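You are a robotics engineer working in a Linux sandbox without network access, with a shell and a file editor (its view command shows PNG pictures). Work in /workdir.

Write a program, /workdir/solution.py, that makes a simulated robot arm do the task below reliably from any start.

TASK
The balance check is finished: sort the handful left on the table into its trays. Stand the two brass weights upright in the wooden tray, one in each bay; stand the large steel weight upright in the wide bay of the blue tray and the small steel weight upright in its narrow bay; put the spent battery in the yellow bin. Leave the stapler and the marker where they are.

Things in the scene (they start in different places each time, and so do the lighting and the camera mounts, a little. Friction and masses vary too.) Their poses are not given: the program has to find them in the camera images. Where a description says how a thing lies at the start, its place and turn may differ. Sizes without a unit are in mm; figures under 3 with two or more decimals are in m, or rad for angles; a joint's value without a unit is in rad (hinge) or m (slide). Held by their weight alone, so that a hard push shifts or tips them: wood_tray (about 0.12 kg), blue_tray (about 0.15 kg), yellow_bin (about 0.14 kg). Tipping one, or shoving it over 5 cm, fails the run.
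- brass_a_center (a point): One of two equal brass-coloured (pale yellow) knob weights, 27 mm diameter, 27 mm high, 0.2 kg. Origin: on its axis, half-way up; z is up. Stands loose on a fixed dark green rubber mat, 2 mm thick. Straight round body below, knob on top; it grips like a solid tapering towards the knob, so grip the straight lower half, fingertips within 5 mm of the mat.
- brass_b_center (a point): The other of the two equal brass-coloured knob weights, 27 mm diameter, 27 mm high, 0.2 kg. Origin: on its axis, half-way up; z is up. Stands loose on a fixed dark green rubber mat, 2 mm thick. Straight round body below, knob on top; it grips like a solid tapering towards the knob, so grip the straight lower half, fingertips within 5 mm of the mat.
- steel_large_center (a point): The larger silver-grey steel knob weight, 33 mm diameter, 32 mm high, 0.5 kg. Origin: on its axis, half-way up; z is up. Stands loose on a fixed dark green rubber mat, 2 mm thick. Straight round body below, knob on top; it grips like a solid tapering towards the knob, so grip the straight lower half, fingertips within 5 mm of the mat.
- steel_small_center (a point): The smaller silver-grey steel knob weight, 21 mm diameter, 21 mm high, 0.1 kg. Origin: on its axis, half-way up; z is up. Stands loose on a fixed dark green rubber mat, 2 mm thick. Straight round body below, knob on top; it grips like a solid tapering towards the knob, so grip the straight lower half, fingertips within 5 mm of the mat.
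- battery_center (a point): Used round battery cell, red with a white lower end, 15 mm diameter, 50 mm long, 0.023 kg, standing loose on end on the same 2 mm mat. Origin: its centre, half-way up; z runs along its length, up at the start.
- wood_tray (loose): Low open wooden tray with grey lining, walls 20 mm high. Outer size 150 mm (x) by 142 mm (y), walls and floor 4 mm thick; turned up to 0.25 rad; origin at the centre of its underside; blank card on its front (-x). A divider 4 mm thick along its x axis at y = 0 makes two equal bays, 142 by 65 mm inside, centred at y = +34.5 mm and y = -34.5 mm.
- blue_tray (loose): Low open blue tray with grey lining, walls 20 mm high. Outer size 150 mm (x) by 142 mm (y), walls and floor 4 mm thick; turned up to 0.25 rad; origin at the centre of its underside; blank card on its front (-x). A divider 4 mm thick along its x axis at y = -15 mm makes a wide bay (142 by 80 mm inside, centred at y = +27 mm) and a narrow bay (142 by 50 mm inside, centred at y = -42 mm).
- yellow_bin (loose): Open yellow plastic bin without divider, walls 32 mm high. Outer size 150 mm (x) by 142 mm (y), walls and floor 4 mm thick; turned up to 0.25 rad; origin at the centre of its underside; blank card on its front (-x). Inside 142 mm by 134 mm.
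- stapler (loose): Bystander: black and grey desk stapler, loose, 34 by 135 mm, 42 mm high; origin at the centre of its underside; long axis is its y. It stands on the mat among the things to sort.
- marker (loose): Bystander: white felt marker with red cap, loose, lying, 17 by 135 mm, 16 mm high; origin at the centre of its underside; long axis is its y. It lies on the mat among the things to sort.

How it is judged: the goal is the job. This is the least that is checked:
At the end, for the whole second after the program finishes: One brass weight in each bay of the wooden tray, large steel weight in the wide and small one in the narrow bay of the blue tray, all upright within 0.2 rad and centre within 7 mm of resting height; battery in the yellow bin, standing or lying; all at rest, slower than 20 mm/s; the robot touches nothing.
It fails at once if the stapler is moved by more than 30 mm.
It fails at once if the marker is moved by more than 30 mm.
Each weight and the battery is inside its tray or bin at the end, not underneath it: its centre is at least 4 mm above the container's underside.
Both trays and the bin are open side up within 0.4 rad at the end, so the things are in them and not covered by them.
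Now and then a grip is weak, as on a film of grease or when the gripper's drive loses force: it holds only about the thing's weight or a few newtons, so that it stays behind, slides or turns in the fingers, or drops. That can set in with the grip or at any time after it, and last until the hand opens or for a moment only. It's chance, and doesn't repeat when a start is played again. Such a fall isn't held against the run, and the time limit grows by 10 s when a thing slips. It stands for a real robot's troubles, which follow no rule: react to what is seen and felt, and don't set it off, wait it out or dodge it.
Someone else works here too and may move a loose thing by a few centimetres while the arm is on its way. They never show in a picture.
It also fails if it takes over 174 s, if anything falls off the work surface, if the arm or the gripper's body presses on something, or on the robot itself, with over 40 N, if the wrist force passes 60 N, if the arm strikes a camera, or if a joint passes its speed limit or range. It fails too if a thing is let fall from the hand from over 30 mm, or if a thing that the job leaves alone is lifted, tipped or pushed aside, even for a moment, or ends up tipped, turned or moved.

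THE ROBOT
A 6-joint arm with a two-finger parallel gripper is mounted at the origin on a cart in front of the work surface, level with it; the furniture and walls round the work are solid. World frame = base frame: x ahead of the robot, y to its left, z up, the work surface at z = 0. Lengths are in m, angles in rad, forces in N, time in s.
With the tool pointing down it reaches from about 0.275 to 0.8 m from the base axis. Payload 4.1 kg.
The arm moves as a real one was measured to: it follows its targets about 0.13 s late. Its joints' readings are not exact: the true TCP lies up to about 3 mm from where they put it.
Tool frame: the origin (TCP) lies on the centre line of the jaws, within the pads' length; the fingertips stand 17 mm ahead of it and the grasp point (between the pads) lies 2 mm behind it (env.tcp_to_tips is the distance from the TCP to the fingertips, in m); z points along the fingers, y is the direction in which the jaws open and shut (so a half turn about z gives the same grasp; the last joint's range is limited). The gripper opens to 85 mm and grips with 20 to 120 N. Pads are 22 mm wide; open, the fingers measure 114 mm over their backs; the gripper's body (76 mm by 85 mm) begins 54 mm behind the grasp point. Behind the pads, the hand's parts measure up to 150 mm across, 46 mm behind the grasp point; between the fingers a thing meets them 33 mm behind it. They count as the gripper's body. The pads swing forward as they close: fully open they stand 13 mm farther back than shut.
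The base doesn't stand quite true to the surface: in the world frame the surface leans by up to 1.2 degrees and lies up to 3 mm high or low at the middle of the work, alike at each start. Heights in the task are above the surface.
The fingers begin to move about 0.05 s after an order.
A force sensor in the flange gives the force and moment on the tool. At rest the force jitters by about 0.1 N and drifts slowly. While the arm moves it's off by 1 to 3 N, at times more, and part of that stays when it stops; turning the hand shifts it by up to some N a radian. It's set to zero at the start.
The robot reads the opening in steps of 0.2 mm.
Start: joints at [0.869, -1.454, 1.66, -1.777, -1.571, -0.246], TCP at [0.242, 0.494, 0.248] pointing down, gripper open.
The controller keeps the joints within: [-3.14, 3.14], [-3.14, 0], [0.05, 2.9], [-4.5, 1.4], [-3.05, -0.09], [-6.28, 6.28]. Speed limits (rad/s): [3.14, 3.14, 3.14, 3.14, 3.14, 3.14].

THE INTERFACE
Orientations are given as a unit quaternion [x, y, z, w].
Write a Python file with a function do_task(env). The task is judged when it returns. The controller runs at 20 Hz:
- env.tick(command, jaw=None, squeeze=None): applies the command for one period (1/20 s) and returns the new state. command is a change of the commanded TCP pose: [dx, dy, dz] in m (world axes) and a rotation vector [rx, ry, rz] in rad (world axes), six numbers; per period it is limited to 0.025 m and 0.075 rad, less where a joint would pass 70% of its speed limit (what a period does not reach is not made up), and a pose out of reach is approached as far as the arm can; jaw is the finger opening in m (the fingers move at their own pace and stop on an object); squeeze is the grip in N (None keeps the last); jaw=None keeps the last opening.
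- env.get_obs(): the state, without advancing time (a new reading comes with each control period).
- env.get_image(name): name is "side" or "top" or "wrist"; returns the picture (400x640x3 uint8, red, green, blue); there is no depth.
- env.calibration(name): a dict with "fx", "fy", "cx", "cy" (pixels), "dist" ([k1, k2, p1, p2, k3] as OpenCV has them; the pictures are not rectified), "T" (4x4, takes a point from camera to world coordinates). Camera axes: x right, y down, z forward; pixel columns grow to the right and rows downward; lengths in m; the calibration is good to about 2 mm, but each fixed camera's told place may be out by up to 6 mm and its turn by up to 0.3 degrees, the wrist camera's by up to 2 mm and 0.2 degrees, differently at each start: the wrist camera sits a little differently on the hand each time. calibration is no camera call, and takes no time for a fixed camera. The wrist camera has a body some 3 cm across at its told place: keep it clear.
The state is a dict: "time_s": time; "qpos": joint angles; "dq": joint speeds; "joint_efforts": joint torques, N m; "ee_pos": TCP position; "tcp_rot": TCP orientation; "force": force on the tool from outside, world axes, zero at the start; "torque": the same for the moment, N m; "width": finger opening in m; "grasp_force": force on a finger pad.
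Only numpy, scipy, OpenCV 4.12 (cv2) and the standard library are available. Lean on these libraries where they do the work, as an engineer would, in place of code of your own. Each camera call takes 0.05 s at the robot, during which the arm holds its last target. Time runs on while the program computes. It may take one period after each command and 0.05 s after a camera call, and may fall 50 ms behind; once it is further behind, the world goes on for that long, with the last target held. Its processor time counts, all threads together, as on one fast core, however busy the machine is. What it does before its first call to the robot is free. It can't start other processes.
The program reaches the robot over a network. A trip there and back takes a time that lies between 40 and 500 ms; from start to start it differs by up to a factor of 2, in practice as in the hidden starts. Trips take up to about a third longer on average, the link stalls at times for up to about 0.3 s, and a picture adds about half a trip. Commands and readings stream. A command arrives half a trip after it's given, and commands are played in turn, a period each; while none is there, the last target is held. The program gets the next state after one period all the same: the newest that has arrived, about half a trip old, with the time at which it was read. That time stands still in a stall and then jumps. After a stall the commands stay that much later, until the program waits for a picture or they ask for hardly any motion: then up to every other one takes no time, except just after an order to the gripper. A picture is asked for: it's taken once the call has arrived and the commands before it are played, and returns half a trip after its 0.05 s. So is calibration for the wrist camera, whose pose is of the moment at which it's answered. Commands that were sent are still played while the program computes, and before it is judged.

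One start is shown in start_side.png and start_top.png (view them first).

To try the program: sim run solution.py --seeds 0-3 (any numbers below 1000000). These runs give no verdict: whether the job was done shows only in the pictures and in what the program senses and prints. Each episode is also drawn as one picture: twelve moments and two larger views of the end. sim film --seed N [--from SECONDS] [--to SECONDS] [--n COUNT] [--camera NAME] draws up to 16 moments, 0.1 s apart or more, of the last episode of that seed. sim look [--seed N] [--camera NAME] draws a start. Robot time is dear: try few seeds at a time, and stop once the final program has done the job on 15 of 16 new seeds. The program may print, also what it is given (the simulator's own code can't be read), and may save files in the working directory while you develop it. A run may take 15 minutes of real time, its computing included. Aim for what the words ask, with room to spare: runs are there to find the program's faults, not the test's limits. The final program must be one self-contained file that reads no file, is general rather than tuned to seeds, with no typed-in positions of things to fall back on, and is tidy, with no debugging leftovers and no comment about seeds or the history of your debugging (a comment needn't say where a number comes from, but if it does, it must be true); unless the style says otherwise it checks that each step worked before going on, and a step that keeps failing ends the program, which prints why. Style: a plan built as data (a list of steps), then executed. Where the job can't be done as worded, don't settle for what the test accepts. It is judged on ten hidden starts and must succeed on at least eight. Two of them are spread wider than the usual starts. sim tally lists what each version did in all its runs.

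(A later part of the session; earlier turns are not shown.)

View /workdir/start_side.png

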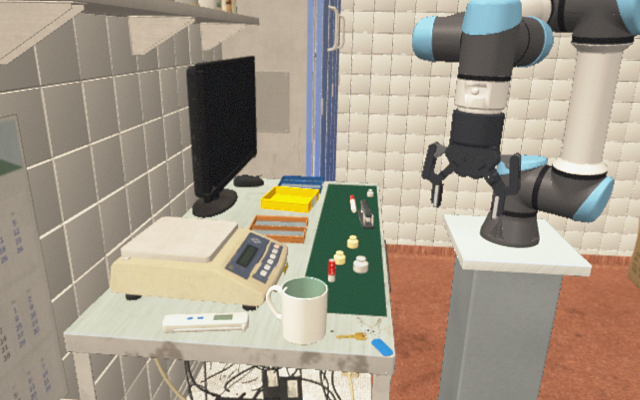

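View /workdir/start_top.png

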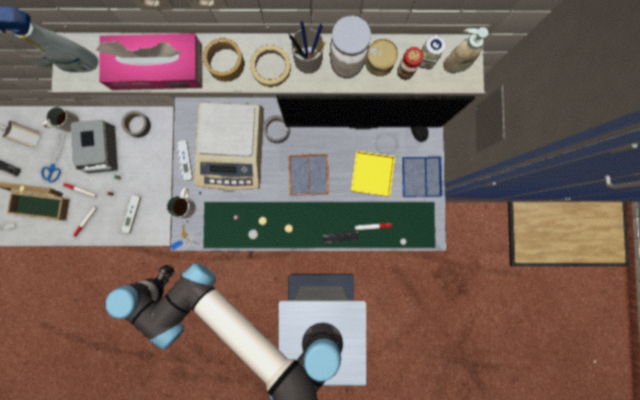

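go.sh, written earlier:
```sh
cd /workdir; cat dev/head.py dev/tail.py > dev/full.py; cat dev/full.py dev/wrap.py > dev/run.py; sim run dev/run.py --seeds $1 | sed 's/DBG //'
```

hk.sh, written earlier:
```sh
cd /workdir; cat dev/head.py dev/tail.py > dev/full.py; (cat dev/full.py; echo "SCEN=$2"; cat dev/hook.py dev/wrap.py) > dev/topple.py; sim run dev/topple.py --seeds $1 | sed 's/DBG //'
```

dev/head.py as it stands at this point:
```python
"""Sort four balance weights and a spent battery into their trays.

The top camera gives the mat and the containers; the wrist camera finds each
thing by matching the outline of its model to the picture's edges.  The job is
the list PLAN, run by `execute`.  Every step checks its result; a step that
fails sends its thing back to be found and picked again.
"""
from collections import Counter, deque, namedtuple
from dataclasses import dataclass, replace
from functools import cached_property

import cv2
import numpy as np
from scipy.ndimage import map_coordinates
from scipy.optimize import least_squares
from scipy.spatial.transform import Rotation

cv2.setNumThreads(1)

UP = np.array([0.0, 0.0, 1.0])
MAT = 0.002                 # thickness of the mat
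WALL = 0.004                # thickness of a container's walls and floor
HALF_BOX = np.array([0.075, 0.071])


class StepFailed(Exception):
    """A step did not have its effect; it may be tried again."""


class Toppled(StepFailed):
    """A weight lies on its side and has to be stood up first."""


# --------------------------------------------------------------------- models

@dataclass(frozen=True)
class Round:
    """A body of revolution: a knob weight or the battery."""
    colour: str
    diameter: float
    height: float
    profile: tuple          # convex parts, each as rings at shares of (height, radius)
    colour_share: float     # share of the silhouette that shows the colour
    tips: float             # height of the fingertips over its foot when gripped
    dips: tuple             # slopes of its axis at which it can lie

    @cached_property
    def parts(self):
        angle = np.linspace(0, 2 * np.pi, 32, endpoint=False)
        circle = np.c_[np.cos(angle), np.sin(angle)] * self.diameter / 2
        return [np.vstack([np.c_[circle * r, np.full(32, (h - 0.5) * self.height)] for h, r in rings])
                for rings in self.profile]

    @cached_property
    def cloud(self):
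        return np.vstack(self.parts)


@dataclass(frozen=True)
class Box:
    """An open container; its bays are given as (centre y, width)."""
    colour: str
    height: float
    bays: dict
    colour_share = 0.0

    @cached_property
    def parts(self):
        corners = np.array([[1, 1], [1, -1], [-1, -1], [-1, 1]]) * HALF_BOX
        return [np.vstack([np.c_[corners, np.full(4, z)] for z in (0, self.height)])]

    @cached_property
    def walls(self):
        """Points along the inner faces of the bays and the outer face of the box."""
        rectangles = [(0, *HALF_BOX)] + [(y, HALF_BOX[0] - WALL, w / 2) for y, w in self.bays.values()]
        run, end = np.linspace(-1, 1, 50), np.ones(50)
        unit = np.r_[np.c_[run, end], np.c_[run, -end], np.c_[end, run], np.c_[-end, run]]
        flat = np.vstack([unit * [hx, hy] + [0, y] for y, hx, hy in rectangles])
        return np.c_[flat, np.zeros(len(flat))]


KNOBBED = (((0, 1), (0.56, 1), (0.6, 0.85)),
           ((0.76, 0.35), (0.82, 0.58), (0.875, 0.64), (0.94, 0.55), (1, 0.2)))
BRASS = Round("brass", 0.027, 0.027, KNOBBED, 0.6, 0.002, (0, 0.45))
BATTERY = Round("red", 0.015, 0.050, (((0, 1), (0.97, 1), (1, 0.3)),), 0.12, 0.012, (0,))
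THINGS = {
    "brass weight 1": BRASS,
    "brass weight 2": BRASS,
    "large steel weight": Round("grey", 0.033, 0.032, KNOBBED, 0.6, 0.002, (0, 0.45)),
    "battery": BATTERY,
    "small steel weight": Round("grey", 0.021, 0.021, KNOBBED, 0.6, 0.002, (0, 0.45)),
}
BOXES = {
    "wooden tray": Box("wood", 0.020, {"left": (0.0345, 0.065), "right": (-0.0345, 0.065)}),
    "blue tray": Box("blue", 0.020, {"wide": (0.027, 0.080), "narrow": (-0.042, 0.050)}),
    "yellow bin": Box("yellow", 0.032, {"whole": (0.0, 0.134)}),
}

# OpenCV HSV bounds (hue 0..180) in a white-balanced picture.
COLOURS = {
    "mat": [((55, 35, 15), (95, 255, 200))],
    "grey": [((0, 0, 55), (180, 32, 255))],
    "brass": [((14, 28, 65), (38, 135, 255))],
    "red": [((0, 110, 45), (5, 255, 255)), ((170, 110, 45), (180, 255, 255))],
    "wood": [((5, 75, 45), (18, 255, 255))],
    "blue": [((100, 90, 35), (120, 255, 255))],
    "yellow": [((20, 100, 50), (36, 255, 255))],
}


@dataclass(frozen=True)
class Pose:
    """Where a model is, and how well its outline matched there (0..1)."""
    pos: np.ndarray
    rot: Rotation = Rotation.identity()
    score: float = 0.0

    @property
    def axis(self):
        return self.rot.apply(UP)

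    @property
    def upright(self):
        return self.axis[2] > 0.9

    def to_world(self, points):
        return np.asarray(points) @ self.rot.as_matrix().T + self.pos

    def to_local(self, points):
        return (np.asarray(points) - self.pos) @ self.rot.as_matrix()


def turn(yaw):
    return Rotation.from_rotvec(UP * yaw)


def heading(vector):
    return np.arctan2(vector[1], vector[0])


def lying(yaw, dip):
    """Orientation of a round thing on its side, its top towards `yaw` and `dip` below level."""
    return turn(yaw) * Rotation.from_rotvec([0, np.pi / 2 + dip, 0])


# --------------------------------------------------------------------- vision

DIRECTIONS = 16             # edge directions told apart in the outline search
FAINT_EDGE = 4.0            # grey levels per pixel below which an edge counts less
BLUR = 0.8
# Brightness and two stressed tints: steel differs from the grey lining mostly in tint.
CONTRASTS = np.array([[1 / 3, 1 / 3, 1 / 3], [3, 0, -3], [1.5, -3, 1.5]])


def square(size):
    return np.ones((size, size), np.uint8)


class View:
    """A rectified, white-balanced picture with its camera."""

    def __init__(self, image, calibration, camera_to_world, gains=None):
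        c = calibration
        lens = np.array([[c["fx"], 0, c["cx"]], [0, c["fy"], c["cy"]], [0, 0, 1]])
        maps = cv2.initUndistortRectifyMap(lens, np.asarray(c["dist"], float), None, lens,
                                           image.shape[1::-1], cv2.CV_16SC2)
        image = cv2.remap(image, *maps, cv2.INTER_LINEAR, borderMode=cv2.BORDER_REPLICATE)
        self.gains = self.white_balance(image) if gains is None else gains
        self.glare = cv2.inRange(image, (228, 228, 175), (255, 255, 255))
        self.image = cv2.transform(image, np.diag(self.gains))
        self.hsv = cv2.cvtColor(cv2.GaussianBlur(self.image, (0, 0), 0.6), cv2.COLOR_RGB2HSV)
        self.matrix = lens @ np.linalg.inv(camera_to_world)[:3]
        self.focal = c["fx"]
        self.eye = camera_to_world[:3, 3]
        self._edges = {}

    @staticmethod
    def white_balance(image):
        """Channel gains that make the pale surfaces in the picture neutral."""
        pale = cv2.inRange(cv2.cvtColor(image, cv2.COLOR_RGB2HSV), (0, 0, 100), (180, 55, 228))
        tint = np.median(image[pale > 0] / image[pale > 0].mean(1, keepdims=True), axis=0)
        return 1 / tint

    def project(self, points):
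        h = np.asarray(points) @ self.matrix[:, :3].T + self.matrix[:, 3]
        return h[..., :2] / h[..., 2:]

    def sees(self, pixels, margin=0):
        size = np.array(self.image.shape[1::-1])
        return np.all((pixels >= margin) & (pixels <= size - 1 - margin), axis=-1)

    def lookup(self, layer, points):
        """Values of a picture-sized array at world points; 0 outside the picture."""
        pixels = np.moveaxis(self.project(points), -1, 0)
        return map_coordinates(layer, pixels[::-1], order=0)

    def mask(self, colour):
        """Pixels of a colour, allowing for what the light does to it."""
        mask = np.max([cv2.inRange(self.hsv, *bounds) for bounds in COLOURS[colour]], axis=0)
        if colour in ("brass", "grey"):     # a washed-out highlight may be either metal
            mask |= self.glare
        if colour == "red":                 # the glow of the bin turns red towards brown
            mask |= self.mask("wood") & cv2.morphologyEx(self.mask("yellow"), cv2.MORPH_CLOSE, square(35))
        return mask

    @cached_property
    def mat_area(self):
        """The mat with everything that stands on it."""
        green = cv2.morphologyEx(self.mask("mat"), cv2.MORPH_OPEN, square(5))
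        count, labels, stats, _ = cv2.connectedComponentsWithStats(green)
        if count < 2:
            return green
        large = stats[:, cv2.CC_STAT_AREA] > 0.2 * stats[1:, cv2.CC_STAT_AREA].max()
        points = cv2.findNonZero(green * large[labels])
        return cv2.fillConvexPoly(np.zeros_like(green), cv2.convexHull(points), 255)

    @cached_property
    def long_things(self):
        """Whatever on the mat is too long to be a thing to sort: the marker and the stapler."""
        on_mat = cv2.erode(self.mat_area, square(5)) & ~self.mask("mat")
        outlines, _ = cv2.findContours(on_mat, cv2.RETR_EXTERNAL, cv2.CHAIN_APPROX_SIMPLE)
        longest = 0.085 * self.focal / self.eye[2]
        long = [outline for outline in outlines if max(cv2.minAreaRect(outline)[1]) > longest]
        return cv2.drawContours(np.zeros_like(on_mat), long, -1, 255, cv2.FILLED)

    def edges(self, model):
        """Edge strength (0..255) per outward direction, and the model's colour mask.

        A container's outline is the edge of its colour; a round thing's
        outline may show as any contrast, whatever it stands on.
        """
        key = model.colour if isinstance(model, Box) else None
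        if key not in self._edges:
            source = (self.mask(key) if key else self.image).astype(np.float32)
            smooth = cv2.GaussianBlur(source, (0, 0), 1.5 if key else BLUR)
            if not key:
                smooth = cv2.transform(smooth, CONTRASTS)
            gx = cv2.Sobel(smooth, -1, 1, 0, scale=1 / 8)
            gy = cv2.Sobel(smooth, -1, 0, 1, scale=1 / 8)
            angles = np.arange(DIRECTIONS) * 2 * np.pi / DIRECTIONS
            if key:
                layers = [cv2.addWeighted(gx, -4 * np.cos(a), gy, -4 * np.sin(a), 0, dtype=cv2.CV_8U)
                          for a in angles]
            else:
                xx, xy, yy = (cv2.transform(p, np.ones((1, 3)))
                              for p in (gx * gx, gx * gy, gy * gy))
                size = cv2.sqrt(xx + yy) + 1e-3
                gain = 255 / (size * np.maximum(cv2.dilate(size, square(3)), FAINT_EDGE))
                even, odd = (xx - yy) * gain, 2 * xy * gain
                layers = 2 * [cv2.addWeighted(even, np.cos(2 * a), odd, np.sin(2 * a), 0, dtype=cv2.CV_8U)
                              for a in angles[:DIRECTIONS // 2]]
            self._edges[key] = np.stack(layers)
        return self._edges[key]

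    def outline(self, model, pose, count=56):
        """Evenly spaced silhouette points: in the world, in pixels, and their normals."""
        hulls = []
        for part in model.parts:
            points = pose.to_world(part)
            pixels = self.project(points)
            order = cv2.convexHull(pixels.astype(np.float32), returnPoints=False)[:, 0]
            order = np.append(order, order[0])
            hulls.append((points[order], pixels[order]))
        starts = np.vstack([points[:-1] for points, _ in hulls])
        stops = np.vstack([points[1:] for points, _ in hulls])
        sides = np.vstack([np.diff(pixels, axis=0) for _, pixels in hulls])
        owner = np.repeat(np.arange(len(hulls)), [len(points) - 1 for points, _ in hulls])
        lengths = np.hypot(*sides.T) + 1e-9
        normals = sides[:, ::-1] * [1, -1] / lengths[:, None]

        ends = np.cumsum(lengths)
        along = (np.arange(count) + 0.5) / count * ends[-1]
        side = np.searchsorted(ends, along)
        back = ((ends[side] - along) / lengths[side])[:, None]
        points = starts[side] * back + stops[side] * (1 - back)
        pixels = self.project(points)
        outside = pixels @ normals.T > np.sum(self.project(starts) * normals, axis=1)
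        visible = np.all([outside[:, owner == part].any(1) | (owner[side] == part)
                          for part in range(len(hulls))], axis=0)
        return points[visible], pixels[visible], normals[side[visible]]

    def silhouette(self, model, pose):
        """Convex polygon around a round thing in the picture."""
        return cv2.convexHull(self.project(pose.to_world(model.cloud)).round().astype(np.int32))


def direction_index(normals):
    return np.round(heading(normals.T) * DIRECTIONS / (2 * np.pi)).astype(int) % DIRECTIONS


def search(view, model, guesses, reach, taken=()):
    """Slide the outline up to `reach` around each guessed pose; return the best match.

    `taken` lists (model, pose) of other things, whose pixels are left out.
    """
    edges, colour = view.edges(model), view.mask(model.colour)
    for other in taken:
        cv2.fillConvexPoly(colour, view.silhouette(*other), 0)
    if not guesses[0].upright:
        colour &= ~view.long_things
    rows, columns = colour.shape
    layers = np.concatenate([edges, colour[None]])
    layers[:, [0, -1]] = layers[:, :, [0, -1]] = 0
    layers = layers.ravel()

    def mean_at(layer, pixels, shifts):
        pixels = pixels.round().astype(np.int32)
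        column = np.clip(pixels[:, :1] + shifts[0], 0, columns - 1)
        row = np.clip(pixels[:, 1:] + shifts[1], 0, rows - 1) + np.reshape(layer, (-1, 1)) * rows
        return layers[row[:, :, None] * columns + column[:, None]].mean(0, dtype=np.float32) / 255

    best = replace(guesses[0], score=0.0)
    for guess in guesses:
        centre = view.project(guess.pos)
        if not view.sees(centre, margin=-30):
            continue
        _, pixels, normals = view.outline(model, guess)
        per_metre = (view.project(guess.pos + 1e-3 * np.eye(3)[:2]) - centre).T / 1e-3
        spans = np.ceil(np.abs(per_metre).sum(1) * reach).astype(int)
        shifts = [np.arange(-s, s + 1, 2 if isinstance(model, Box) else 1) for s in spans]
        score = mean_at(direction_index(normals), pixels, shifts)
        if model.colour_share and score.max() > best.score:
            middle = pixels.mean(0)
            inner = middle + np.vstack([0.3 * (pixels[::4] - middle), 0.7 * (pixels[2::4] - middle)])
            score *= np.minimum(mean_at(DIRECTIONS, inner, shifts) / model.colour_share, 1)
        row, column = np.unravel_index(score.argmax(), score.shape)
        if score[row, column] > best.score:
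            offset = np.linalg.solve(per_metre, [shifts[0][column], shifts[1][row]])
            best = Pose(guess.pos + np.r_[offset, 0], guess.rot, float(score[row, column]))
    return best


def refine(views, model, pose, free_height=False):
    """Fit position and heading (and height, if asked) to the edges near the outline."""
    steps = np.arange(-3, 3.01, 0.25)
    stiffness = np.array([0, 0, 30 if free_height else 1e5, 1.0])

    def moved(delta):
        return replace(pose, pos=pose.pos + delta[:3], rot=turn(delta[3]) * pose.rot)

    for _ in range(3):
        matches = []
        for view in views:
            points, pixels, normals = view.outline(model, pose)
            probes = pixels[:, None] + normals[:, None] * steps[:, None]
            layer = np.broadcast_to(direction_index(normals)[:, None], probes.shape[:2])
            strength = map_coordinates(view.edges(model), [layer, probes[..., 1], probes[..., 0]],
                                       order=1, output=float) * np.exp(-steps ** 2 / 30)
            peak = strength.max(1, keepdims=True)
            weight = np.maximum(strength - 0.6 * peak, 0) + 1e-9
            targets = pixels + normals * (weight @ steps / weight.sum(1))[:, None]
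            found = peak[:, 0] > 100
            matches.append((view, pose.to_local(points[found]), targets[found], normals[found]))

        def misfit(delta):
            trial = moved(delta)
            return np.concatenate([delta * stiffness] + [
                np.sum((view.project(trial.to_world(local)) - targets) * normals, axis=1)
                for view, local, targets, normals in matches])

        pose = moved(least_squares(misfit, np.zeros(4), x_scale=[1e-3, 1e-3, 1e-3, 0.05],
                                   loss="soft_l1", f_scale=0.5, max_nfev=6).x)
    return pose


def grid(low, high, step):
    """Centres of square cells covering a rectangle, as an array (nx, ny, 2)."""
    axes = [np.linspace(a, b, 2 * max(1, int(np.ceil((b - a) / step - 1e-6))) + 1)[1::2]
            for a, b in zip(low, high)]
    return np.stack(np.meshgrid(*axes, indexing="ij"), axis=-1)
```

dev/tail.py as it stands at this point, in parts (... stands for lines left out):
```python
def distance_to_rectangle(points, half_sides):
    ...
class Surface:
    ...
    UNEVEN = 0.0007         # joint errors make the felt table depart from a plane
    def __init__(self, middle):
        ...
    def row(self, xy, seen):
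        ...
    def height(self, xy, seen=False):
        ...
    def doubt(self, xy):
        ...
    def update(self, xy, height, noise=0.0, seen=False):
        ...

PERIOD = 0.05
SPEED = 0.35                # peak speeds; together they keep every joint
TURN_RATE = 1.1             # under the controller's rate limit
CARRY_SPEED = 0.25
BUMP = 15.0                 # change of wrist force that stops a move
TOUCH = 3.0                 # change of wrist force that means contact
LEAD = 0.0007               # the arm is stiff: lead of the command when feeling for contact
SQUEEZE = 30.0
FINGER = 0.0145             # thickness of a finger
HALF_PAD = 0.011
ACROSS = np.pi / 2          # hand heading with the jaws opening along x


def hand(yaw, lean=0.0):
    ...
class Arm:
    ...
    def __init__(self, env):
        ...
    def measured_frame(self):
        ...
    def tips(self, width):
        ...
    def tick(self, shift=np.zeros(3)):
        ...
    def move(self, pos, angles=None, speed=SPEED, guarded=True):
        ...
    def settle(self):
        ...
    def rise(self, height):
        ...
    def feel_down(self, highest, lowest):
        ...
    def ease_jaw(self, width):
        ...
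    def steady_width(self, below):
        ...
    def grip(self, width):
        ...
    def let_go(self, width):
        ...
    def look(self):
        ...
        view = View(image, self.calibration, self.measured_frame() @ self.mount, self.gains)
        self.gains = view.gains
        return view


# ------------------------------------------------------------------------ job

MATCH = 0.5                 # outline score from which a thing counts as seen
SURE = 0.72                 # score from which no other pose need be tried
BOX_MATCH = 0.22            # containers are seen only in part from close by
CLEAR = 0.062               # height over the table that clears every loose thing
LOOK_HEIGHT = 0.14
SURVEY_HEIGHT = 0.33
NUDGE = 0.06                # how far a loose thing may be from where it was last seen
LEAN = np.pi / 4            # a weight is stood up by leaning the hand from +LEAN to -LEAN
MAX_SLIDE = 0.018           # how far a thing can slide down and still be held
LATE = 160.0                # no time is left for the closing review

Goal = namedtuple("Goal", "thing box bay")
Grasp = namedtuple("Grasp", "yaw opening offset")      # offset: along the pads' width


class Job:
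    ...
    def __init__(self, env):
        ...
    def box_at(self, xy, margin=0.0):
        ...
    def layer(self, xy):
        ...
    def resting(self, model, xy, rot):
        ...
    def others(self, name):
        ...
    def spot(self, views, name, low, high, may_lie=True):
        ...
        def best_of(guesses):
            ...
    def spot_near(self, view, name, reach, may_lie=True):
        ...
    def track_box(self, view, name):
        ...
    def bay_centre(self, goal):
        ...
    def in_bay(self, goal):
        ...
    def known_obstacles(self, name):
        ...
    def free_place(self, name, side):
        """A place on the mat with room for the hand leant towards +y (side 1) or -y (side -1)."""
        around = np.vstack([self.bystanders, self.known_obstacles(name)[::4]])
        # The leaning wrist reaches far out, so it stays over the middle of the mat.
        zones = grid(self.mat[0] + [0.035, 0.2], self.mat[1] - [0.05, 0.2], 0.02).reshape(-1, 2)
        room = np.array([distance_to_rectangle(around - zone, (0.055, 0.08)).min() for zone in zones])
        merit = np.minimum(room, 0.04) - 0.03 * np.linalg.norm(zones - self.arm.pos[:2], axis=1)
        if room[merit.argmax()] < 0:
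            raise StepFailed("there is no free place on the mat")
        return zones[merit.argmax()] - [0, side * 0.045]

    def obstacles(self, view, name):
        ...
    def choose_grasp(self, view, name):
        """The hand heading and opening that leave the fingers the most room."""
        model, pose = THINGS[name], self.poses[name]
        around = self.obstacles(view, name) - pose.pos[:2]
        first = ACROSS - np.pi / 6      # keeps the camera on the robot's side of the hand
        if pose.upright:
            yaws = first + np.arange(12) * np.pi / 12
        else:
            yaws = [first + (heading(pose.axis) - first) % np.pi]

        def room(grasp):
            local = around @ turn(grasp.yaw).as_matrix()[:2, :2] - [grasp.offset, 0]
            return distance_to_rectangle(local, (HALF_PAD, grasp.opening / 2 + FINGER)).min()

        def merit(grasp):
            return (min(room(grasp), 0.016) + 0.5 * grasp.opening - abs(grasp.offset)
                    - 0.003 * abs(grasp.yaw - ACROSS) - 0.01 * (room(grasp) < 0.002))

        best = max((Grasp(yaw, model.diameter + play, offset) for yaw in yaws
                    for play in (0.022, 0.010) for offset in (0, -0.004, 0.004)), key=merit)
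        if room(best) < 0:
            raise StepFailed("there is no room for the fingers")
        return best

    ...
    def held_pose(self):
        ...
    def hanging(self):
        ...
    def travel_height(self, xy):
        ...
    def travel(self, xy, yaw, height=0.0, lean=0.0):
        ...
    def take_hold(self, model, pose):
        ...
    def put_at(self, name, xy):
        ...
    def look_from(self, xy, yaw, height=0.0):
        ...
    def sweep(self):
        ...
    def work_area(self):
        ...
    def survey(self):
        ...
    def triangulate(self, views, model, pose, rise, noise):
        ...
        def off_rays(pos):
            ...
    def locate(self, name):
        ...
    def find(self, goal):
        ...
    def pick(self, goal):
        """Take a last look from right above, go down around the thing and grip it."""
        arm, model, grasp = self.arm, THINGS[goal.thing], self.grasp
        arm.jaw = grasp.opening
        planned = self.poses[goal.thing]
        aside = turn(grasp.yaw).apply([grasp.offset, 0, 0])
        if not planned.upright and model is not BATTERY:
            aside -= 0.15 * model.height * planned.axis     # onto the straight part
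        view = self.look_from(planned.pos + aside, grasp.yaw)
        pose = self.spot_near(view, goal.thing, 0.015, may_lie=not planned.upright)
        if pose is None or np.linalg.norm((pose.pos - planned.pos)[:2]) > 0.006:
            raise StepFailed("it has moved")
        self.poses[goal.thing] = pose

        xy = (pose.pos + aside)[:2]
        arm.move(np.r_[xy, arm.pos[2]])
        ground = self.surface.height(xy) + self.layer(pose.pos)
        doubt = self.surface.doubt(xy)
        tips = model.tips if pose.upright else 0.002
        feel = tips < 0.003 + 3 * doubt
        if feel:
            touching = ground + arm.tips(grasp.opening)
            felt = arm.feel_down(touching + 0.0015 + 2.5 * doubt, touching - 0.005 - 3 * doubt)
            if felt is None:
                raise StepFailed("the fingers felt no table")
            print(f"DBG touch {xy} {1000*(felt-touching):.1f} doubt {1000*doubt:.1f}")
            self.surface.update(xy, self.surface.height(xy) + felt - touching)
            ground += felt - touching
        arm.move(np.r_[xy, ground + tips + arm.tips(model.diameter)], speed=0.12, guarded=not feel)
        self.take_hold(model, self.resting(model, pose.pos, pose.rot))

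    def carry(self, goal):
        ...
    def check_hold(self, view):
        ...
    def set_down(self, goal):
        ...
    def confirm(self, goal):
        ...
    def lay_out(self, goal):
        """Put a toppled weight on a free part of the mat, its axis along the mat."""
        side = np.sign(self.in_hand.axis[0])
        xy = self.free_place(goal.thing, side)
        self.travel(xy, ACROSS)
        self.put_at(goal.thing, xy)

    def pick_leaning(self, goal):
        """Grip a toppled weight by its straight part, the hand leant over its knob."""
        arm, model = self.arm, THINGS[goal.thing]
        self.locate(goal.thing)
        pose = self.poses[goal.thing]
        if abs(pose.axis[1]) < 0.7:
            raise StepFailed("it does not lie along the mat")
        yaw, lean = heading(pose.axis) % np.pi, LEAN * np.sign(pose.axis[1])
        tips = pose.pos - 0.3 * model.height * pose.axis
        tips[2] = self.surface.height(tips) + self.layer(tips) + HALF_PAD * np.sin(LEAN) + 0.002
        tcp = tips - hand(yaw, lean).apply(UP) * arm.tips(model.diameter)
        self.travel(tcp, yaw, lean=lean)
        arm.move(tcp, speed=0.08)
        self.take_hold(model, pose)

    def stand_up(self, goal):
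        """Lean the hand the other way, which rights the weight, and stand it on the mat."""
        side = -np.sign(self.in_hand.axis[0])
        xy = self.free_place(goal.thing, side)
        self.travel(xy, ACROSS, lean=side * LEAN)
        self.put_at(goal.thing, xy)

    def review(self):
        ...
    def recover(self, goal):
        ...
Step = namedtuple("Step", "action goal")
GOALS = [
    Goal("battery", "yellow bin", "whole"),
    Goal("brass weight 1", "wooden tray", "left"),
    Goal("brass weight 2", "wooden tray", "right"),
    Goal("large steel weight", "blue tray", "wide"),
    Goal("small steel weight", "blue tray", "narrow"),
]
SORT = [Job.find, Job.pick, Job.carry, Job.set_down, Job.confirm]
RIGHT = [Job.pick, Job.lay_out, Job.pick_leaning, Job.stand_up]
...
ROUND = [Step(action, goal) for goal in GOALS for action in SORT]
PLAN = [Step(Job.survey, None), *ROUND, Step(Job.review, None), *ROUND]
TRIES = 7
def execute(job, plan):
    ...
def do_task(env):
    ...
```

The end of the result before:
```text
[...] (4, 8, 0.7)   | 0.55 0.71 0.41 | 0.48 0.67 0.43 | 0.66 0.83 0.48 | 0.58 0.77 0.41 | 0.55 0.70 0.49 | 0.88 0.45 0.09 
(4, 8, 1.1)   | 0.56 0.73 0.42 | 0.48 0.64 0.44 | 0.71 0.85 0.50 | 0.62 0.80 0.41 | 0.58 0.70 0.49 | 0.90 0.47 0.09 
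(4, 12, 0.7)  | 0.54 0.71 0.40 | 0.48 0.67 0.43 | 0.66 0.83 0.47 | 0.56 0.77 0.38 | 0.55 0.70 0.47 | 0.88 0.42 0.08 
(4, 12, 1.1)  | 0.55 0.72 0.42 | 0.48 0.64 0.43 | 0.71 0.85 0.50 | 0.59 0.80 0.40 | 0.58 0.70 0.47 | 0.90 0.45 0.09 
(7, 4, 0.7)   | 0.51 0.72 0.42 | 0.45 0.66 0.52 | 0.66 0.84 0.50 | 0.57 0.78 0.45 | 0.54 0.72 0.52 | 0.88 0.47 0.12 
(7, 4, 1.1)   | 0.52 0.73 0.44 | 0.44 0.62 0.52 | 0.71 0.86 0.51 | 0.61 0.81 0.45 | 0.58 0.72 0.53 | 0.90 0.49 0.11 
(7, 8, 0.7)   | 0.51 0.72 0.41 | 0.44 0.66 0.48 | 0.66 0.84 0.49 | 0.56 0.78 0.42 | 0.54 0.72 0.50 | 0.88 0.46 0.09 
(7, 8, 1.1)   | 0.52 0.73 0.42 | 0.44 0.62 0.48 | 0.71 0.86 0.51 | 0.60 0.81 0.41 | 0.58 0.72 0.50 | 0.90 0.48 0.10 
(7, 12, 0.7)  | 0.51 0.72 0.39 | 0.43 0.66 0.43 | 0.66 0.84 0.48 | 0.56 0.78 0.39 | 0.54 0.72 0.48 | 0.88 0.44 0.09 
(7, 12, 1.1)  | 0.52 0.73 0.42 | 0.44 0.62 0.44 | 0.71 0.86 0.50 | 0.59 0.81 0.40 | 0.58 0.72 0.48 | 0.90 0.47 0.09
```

```bash
cd /workdir; python3 - <<'E'
s=open('dev/head.py').read()
s=s.replace("BLUR = 0.8\n","").replace("else BLUR","else 0.8").replace("FAINT_EDGE = 4.0            # grey levels","FAINT_EDGE = 11.0           # contrast").replace("[3, 0, -3], [1.5, -3, 1.5]","[4, 0, -4], [2, -4, 2]")
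s=s.replace('''    for other in taken:
        cv2.fillConvexPoly(colour, view.silhouette(*other), 0)
''','''    for other, pose in taken:
        if view.sees(view.project(pose.pos), margin=-30):
            cv2.fillConvexPoly(colour, view.silhouette(other, pose), 0)
''')
open('dev/head.py','w').write(s)
s=open('dev/tail.py').read()
def rep(a,b,new):
    global s
    i=s.index(a);j=s.index(b,i);s=s[:i]+new+s[j:]
s=s.replace("MATCH = 0.5  ","MATCH = 0.55 ").replace("SURE = 0.72","SURE = 0.76")
s=s.replace("LEAN = np.pi / 4            # a weight is stood up by leaning the hand from +LEAN to -LEAN\n","LEANS = {1: 0.6, -1: -0.85}     # towards and away from the camera; the swing rights a weight\n")
s=s.replace("(0.055, 0.08)).min()","(0.055, 0.06)).min()").replace("side * 0.045","side * 0.035")
s=s.replace("yaws = [first + (heading(pose.axis) - first) % np.pi]","""# A weight is as long as it is thick, so it can be gripped by its ends too.
            turns = [0] if model is BATTERY else [0, np.pi / 2]
            yaws = [first + (heading(pose.axis) + a - first) % np.pi for a in turns]""")
s=s.replace("for offset in (0, -0.004, 0.004)","for offset in (0, -0.003, 0.003, -0.006, 0.006)")
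s=s.replace("""            return (min(room(grasp), 0.016) + 0.5 * grasp.opening - abs(grasp.offset)
                    - 0.003 * abs(grasp.yaw - ACROSS) - 0.01 * (room(grasp) < 0.002))""","""            free = room(grasp)
            by_ends = abs(pose.axis @ turn(grasp.yaw).apply([0, 1, 0])) > 0.7
            return (min(free, 0.016) + 4 * min(free - 0.003, 0) + 0.5 * grasp.opening
                    - 1.5 * abs(grasp.offset) - 0.003 * abs(grasp.yaw - ACROSS) - 0.02 * by_ends)""")
rep("        if not planned.upright and model is not BATTERY:","        view = self.look_from(planned","")
rep("        side = np.sign(self.in_hand.axis[0])","        self.put_at(goal.thing, xy)",'''        yaw = ACROSS if abs(self.in_hand.axis[0]) > 0.5 else ACROSS + np.pi / 2
        side = np.sign(hand(yaw).apply(self.in_hand.axis)[1])
        xy = self.free_place(goal.thing, side)
        self.travel(xy, yaw)
''')
s=s.replace("LEAN * np.sign(pose.axis[1])","LEANS[np.sign(pose.axis[1])]").replace("HALF_PAD * np.sin(LEAN)","HALF_PAD * np.sin(abs(lean))").replace("lean=side * LEAN","lean=LEANS[side]")
open('dev/tail.py','w').write(s)
E
cat dev/head.py dev/tail.py > dev/full.py
cat > dev/t7.py <<'E'
import sys,pickle,itertools;sys.path.insert(0,'dev')
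from full import *
def z0(p): return .0005+.02*(p[0]-.38)-.002*(p[1]-.1)
Vs=[]
for f in ('1722a641_05','1722a641_06','1720718d_05','1720718d_06','16473376_02','1722a641_02','1720718d_02','1722a641_08'):
    t,im,c,T,g=pickle.load(open(f'data/{f}.pkl','rb'));v=View(im,c,T,g)
    q=np.array([v.eye[0],v.eye[1]-.05]) if v.eye[2]<.35 else np.array([.44,.32])
    p=search(v,BATTERY,[Pose(np.r_[x,z0(x)+.025]) for x in grid(q-.12,q+.12,.03).reshape(-1,2)],.015);Vs.append((v,p))
for d in (.0138,.0144,.015):
  for h,top in ((.05,.97),(.05,.94),(.05,1.)):
    m=replace(BATTERY,diameter=d,height=h,profile=(((0,1),(top,1),(1,.3)),))
    print(d,top,[round(search(v,m,[p],.004).score,2) for v,p in Vs],[round(search(v,replace(m,colour_share=0),[p],.004).score,2) for v,p in Vs])
E
python3 dev/t7.py;  python3 dev/fp.py 'data/*_[0-9]*.pkl'
```

View /workdir/m.png

```text
0.0138 0.97 [0.7, 0.72, 0.65, 0.7, 0.77, 0.68, 0.73, 0.84] [0.7, 0.72, 0.7, 0.7, 0.77, 0.76, 0.73, 0.84]
0.0138 0.94 [0.69, 0.66, 0.68, 0.68, 0.77, 0.67, 0.74, 0.82] [0.69, 0.66, 0.72, 0.68, 0.77, 0.75, 0.74, 0.82]
0.0138 1.0 [0.69, 0.74, 0.63, 0.71, 0.75, 0.69, 0.72, 0.79] [0.69, 0.74, 0.71, 0.71, 0.75, 0.77, 0.72, 0.79]
0.0144 0.97 [0.7, 0.76, 0.64, 0.74, 0.79, 0.7, 0.73, 0.84] [0.7, 0.76, 0.72, 0.74, 0.79, 0.78, 0.73, 0.84]
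0.0144 0.94 [0.7, 0.75, 0.65, 0.73, 0.8, 0.72, 0.75, 0.85] [0.7, 0.75, 0.73, 0.73, 0.8, 0.81, 0.75, 0.85]
0.0144 1.0 [0.71, 0.69, 0.62, 0.7, 0.77, 0.69, 0.77, 0.76] [0.71, 0.69, 0.73, 0.7, 0.77, 0.78, 0.77, 0.76]
0.015 0.97 [0.72, 0.74, 0.63, 0.71, 0.81, 0.72, 0.75, 0.72] [0.72, 0.74, 0.74, 0.71, 0.81, 0.8, 0.75, 0.72]
0.015 0.94 [0.73, 0.75, 0.68, 0.74, 0.81, 0.73, 0.75, 0.8] [0.73, 0.75, 0.76, 0.74, 0.81, 0.81, 0.75, 0.8]
0.015 1.0 [0.71, 0.63, 0.58, 0.66, 0.78, 0.69, 0.76, 0.66] [0.71, 0.63, 0.69, 0.66, 0.78, 0.78, 0.76, 0.66]
```

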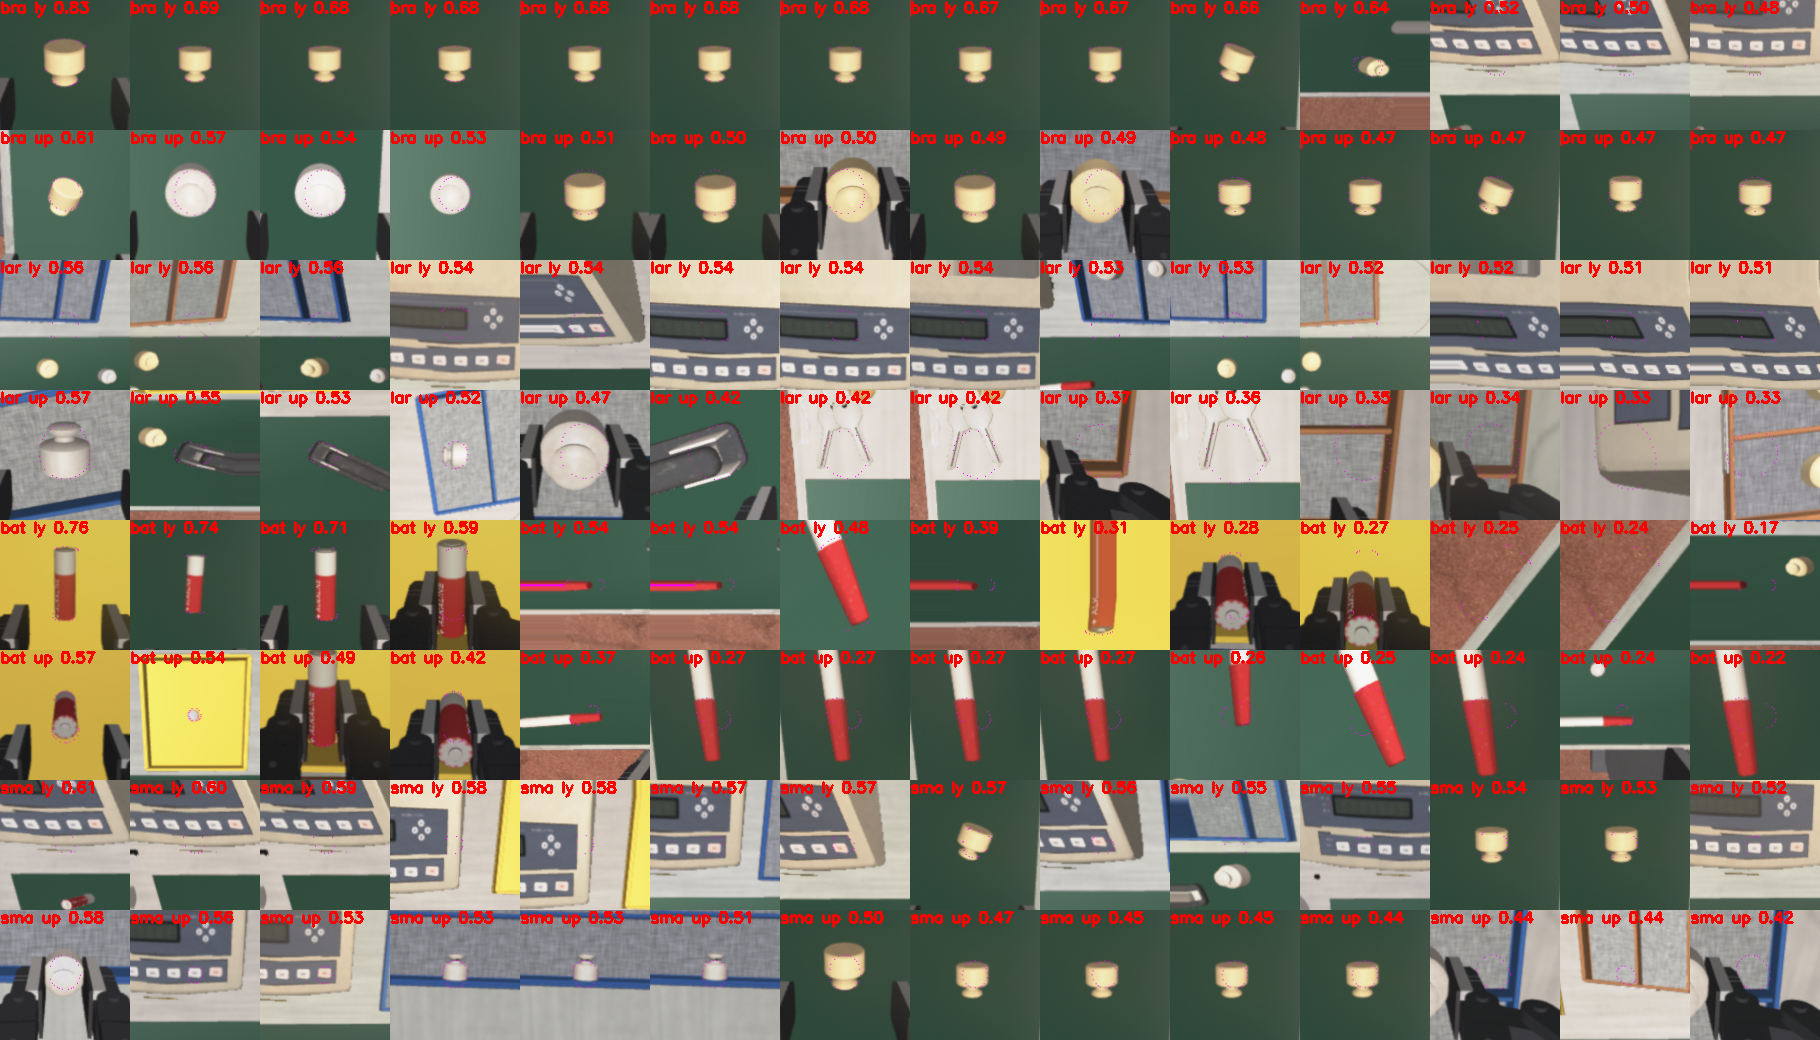

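```bash
cd /workdir; sed -i 's/(0.97, 1), (1, 0.3)),), 0.12/(0.95, 1), (1, 0.3)),), 0.1/' dev/head.py; sed -i 's/^MATCH = 0.55/MATCH = 0.57/' dev/tail.py; rm data/*_*.pkl
bash dev/hk.sh 3 "{'large steel weight':('bay',-1.4),'small steel weight':('table',-1.5)}"; bash dev/hk.sh 2 "{'small steel weight':('bay',1.57)}"
```

```text
seed 3: ran (175.85 s, 2.29 s of it while the program computed)
  peaks (forces smoothed over 0.04 s; joint_speed as a share of its limit): {'wrist_N': 13.91, 'joint_speed': 0.41}; upsets: ['brass_a was moved 25 mm at 24.4 s']
  printed:
    rec 17313d2b
    survey 291 [0.46 0.54 0.64 0.88 0.85 0.9  0.79 0.9 ] [ 0.0004  0.0153 -0.0039  0.0001]
    11.8 pick large steel weight [1.571 0.055 0.    0.921 1.   ]
    touch [0.4171 0.3848] -1.1 doubt 2.1
    box 0.44 [-0.0004 -0.0008]
    inhand 0.72 [0. 0. 0.]
    33.5 s: set_down (large steel weight): TEST toppled
    38.8 s: find (large steel weight): it lies on its side
    38.8 pick large steel weight [1.549 0.055 0.    0.703 0.   ]
    touch [ 0.6107 -0.2952] -0.7 doubt 1.7
    place [ 0.4557 -0.1882] -0.7 doubt 1.0 slid 0.0
    59.2 s: stand_up (large steel weight): it slipped in the fingers
    61.4 s: find (large steel weight): it lies on its side
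    61.4 pick large steel weight [1.603 0.055 0.    0.712 0.   ]
    touch [ 0.4553 -0.1886] -1.1 doubt 1.0
    place [ 0.4557 -0.1882] 0.3 doubt 0.9 slid 0.0
    place [ 0.4557 -0.1182] -1.7 doubt 0.8 slid 0.0
    89.2 pick large steel weight [1.571 0.055 0.    0.907 1.   ]
    touch [ 0.456  -0.1175] -0.5 doubt 0.8
    box 0.44 [ 0.0013 -0.0019]
    inhand 0.67 [-0.0005  0.      0.    ]
    place [ 0.6143 -0.3029] 0.8 doubt 0.9 slid 0.0
    confirm 0.86 [0.     0.0271 0.0199]
    107.2 pick small steel weight [1.571 0.043 0.    0.916 1.   ]
    touch [0.476  0.2385] -0.1 doubt 0.9
    box 0.65 [-0.0006  0.0016]
    inhand 0.67 [-0.0005  0.0005  0.    ]
    126.4 s: set_down (small steel weight): TEST toppled
    131.8 s: find (small steel weight): it lies on its side
    131.8 pick small steel weight [1.549 0.043 0.    0.591 0.   ]
    touch [ 0.5375 -0.1754] 0.7 doubt 0.8
    place [ 0.4557 -0.1182] -0.1 doubt 0.8 slid 0.0
    place [ 0.4557 -0.1882] -1.6 doubt 0.8 slid 0.0
    159.1 pick small steel weight [1.571 0.043 0.    0.896 1.   ]
    touch [ 0.4558 -0.1899] -0.6 doubt 0.8
    box 0.61 [ 0.     -0.0001]
    inhand 0.66 [-0.0005  0.0005  0.    ]
    place [ 0.6252 -0.3695] 0.5 doubt 0.9 slid 0.0
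    confirm 0.82 [ 0.0003 -0.042   0.0148]
    All five things were seen in their places.
    end 174.375
seed 3 drawn, picture: /workdir/pics/film_16_3.png
1 run
seed 2: ran (85.61 s, 1.46 s of it while the program computed)
  peaks (forces smoothed over 0.04 s; joint_speed as a share of its limit): {'wrist_N': 15.86, 'joint_speed': 0.33}; upsets: ['brass_a was moved 19 mm at 9.7 s']
  printed:
    rec 16473376
    survey 275 [0.71 0.66 0.86 0.92 0.9  0.89 0.79 0.9 ] [-0.001   0.0208 -0.0076 -0.0003]
    11.1 pick small steel weight [1.571 0.043 0.    0.916 1.   ]
    touch [0.4622 0.0216] -0.7 doubt 2.0
    19.8 s: pick (small steel weight): the jaws closed to 20 mm with 4 N
    21.8 pick small steel weight [1.571 0.043 0.    0.921 1.   ]
    touch [0.463  0.0217] -0.1 doubt 1.0
    box 0.67 [0.0029 0.0008]
    inhand 0.73 [0.     0.0005 0.    ]
    34.8 s: set_down (small steel weight): TEST toppled
    37.3 s: find (small steel weight): it lies on its side
    37.3 pick small steel weight [1.533 0.043 0.006 0.727 0.   ]
    touch [0.6171 0.0732] 0.2 doubt 1.6
    place [ 0.3937 -0.0012] 0.0 doubt 1.0 slid 0.0
    place [0.3937 0.049 ] -3.0 doubt 1.0 slid 0.0
    67.0 pick small steel weight [1.571 0.043 0.    0.908 1.   ]
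    touch [0.394  0.0477] 0.2 doubt 1.0
    box 0.66 [0.0001 0.0004]
    inhand 0.74 [0.     0.0005 0.    ]
    place [0.6176 0.0818] 0.1 doubt 0.9 slid 0.0
    confirm 0.91 [ 0.0007 -0.0417  0.0148]
    review small steel weight 0.86
    All five things were seen in their places.
    end 84.1417
seed 2 drawn, picture: /workdir/pics/film_17_2.png
1 run
```

```bash
cd /workdir; sed -i 's/^LEAD = 0.0007/LEAD = 0.0009/' dev/tail.py; bash dev/go.sh 4-9 > out.txt; grep -v -E "^    (box|inhand|confirm|review)" out.txt; grep -h -E "^    (box|inhand|confirm)" out.txt | sort | awk '{a[$1]=a[$1]" "$2} END{for(k in a)print k,a[k]}'; grep None out.txt
```

```text
seed 4: ran (102.5 s, 1.26 s of it while the program computed)
  peaks (forces smoothed over 0.04 s; joint_speed as a share of its limit): {'wrist_N': 17.69, 'joint_speed': 0.41}
  printed:
    rec 173e2145
    survey 273 [0.88 0.55 0.44 0.84 0.85 0.9  0.84 0.91] [-0.0016  0.0176 -0.0038 -0.0004]
    10.7 pick battery [1.571 0.037 0.    0.747 1.   ]
    place [ 0.6724 -0.0768] 0.7 doubt 2.3 slid 10.7
    29.4 pick brass weight 1 [1.571 0.049 0.    0.819 1.   ]
    touch [ 0.3817 -0.211 ] -0.6 doubt 2.1
    place [ 0.6067 -0.246 ] 0.7 doubt 1.5 slid 0.0
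    48.0 pick brass weight 2 [1.571 0.049 0.    0.867 1.   ]
    touch [0.3851 0.3205] 0.8 doubt 1.5
    place [ 0.6063 -0.3136] 0.1 doubt 1.1 slid 0.0
    66.2 pick large steel weight [1.571 0.055 0.    0.909 1.   ]
    touch [ 0.4836 -0.0824] -0.2 doubt 0.8
    place [0.6268 0.143 ] 0.6 doubt 1.1 slid 0.0
    82.4 pick small steel weight [2.88  0.043 0.    0.918 1.   ]
    touch [ 0.4901 -0.2507] -0.6 doubt 0.8
    place [0.6333 0.0756] 0.1 doubt 1.0 slid 0.0
    All five things were seen in their places.
    end 101.025
seed 5: ran (102.61 s, 1.25 s of it while the program computed)
  peaks (forces smoothed over 0.04 s; joint_speed as a share of its limit): {'wrist_N': 16.08, 'joint_speed': 0.4}
  printed:
    rec 159fa59f
    survey 277 [0.39 0.52 0.46 0.92 0.89 0.91 0.75 0.88] [-0.0012  0.0196 -0.0047 -0.0003]
    10.9 pick battery [1.571 0.037 0.    0.745 1.   ]
    place [0.6377 0.0651] 0.8 doubt 2.2 slid 9.5
    29.4 pick brass weight 1 [1.571 0.049 0.    0.838 1.   ]
    touch [0.4292 0.3264] 0.5 doubt 2.1
    place [ 0.6542 -0.1214] -0.8 doubt 1.7 slid 0.0
    48.5 pick brass weight 2 [1.571 0.049 0.    0.815 1.   ]
    touch [0.4873 0.2393] -0.1 doubt 0.9
    place [ 0.6438 -0.1881] -0.4 doubt 1.2 slid 0.0
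    65.5 pick large steel weight [1.571 0.055 0.    0.922 1.   ]
    touch [0.4392 0.039 ] -0.5 doubt 0.9
    place [ 0.6275 -0.3333] 0.3 doubt 1.1 slid 0.0
    82.8 pick small steel weight [1.571 0.043 0.    0.915 1.   ]
    touch [0.4317 0.1547] -0.3 doubt 0.8
    place [ 0.6154 -0.3998] -0.2 doubt 1.0 slid 0.0
    All five things were seen in their places.
    end 101.15
seed 6: ran (110.88 s, 1.28 s of it while the program computed)
  peaks (forces smoothed over 0.04 s; joint_speed as a share of its limit): {'wrist_N': 20.14, 'joint_speed': 0.33}
  printed:
    rec 1618c195
    survey 290 [0.8  0.38 0.53 0.89 0.91 0.93 0.82 0.88] [ 0.0006  0.0171 -0.0046  0.0002]
    12.0 pick battery [2.88  0.037 0.    0.743 1.   ]
    place [0.6282 0.0671] 4.5 doubt 2.3 slid 11.9
    32.9 pick brass weight 1 [1.571 0.049 0.    0.903 1.   ]
    touch [ 0.4858 -0.0129] -2.2 doubt 2.0
    place [ 0.6057 -0.3345] 0.2 doubt 1.4 slid 0.0
    54.1 pick brass weight 2 [1.571 0.049 0.    0.858 1.   ]
    touch [0.4238 0.0309] -0.4 doubt 1.1
    place [ 0.6037 -0.4019] -0.0 doubt 1.2 slid 0.0
    74.0 pick large steel weight [1.571 0.055 0.    0.919 1.   ]
    touch [0.4799 0.1183] 0.2 doubt 0.9
    place [ 0.6414 -0.1001] 0.1 doubt 1.2 slid 0.0
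    91.0 pick small steel weight [1.571 0.043 0.    0.916 1.   ]
    touch [ 0.4877 -0.1272] -0.5 doubt 0.8
    place [ 0.6549 -0.1663] 0.2 doubt 1.0 slid 0.2
    All five things were seen in their places.
    end 109.3833
seed 7: ran (104.94 s, 1.3 s of it while the program computed)
  peaks (forces smoothed over 0.04 s; joint_speed as a share of its limit): {'wrist_N': 17.14, 'joint_speed': 0.33}
  printed:
    rec 172ca99b
    survey 260 [0.41 0.52 0.43 0.87 0.85 0.9  0.84 0.91] [ 0.0001  0.0178 -0.0053  0.    ]
    11.3 pick battery [1.571 0.037 0.    0.722 1.   ]
    place [ 0.6279 -0.3498] -0.2 doubt 2.3 slid 0.0
    28.0 pick brass weight 1 [1.571 0.049 0.    0.793 1.   ]
    touch [0.4831 0.1532] -1.2 doubt 2.0
    place [ 0.6469 -0.1201] -0.2 doubt 1.4 slid 0.0
    47.5 pick brass weight 2 [1.571 0.049 0.    0.806 1.   ]
    touch [0.4621 0.2838] 0.4 doubt 1.0
    place [ 0.6528 -0.1872] -0.6 doubt 1.1 slid 0.0
    66.3 pick large steel weight [1.571 0.055 0.    0.928 1.   ]
    touch [0.3803 0.2775] -0.1 doubt 1.0
    place [0.6536 0.0492] 0.6 doubt 1.0 slid 0.0
    83.2 pick small steel weight [2.618 0.043 0.    0.907 1.   ]
    touch [ 0.4094 -0.285 ] -1.9 doubt 1.3
    place [ 0.6645 -0.0173] 0.1 doubt 0.9 slid 0.2
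    All five things were seen in their places.
    end 103.4667
seed 8: ran (100.62 s, 1.25 s of it while the program computed)
  peaks (forces smoothed over 0.04 s; joint_speed as a share of its limit): {'wrist_N': 17.84, 'joint_speed': 0.39}; upsets: ['brass_a was moved 16 mm at 28.1 s']
  printed:
    rec 15a5c795
    survey 282 [0.59 0.6  0.39 0.89 0.9  0.91 0.81 0.91] [-0.0001  0.0163 -0.0072 -0.    ]
    10.9 pick battery [1.571 0.037 0.    0.72  1.   ]
    place [ 0.6763 -0.0674] 1.5 doubt 2.3 slid 10.7
    29.3 pick brass weight 1 [1.571 0.049 0.    0.84  1.   ]
    touch [0.4212 0.2903] -0.0 doubt 2.0
    place [0.6334 0.1444] 2.8 doubt 1.5 slid 0.0
    45.4 pick brass weight 2 [1.571 0.049 0.    0.884 1.   ]
    touch [ 0.4852 -0.0479] -2.4 doubt 1.1
    place [0.6319 0.0774] 0.2 doubt 1.1 slid 0.0
    61.8 pick large steel weight [1.571 0.055 0.    0.89  1.   ]
    touch [ 0.4155 -0.1094] -0.9 doubt 1.0
    place [ 0.6233 -0.2459] -0.0 doubt 1.1 slid 0.0
    79.2 pick small steel weight [1.571 0.043 0.    0.909 1.   ]
    touch [0.4871 0.4192] 0.5 doubt 1.0
    place [ 0.6376 -0.3121] -1.7 doubt 1.0 slid 0.0
    All five things were seen in their places.
    end 99.1667
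seed 9: ran (105.17 s, 1.26 s of it while the program computed)
  peaks (forces smoothed over 0.04 s; joint_speed as a share of its limit): {'wrist_N': 17.6, 'joint_speed': 0.35}; upsets: ['brass_a was moved 22 mm at 10.0 s']
  printed:
    rec 156fba5b
    survey 252 [0.53 0.59 0.56 0.9  0.9  0.91 0.8  0.91] [ 0.0001  0.0204 -0.0058  0.    ]
    11.1 pick battery [1.571 0.037 0.    0.725 1.   ]
    place [ 0.6259 -0.2812] -0.3 doubt 2.3 slid 0.0
    27.1 pick brass weight 1 [1.571 0.049 0.    0.819 1.   ]
    touch [0.4045 0.2377] -0.8 doubt 2.1
    place [0.6448 0.1422] 4.9 doubt 1.7 slid 2.5
    44.6 pick brass weight 2 [1.571 0.049 0.    0.837 1.   ]
    touch [ 0.4333 -0.1154] -1.6 doubt 1.3
    place [0.6321 0.0762] 0.2 doubt 1.6 slid 0.0
    62.5 pick large steel weight [1.571 0.055 0.    0.919 1.   ]
    touch [ 0.4851 -0.0262] -0.3 doubt 0.9
    69.2 s: carry (large steel weight): it slipped in the fingers
    70.9 pick large steel weight [1.571 0.055 0.    0.927 1.   ]
    touch [ 0.4868 -0.0275] -0.3 doubt 0.8
    place [ 0.6261 -0.0461] 0.1 doubt 1.0 slid 0.0
    86.0 pick small steel weight [1.571 0.043 0.    0.875 1.   ]
    touch [0.4141 0.1773] 0.1 doubt 0.8
    place [ 0.6222 -0.1139] -0.5 doubt 0.9 slid 0.0
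    All five things were seen in their places.
    end 103.7167
seed 4 drawn, picture: /workdir/pics/film_23_4.png
seed 5 drawn, picture: /workdir/pics/film_23_5.png
seed 6 drawn, picture: /workdir/pics/film_23_6.png
seed 7 drawn, picture: /workdir/pics/film_23_7.png
seed 8 drawn, picture: /workdir/pics/film_23_8.png
seed 9 drawn, picture: /workdir/pics/film_23_9.png
6 run
box  0.41 0.42 0.42 0.42 0.43 0.44 0.44 0.44 0.44 0.45 0.45 0.47 0.48 0.51 0.53 0.55 0.56 0.57 0.57 0.59 0.59 0.59 0.6 0.6 0.61 0.63 0.63 0.64 0.65 0.65
inhand  0.58 0.6 0.61 0.62 0.62 0.64 0.64 0.68 0.69 0.69 0.7 0.7 0.71 0.72 0.73 0.74 0.75 0.75 0.75 0.76 0.76 0.76 0.77 0.77 0.78 0.78 0.78 0.78 0.8 0.81
confirm  0.68 0.68 0.7 0.75 0.75 0.77 0.84 0.86 0.86 0.87 0.88 0.88 0.88 0.89 0.89 0.9 0.9 0.9 0.9 0.9 0.9 0.9 0.9 0.9 0.91 0.91 0.91 0.91 0.91 0.92
```

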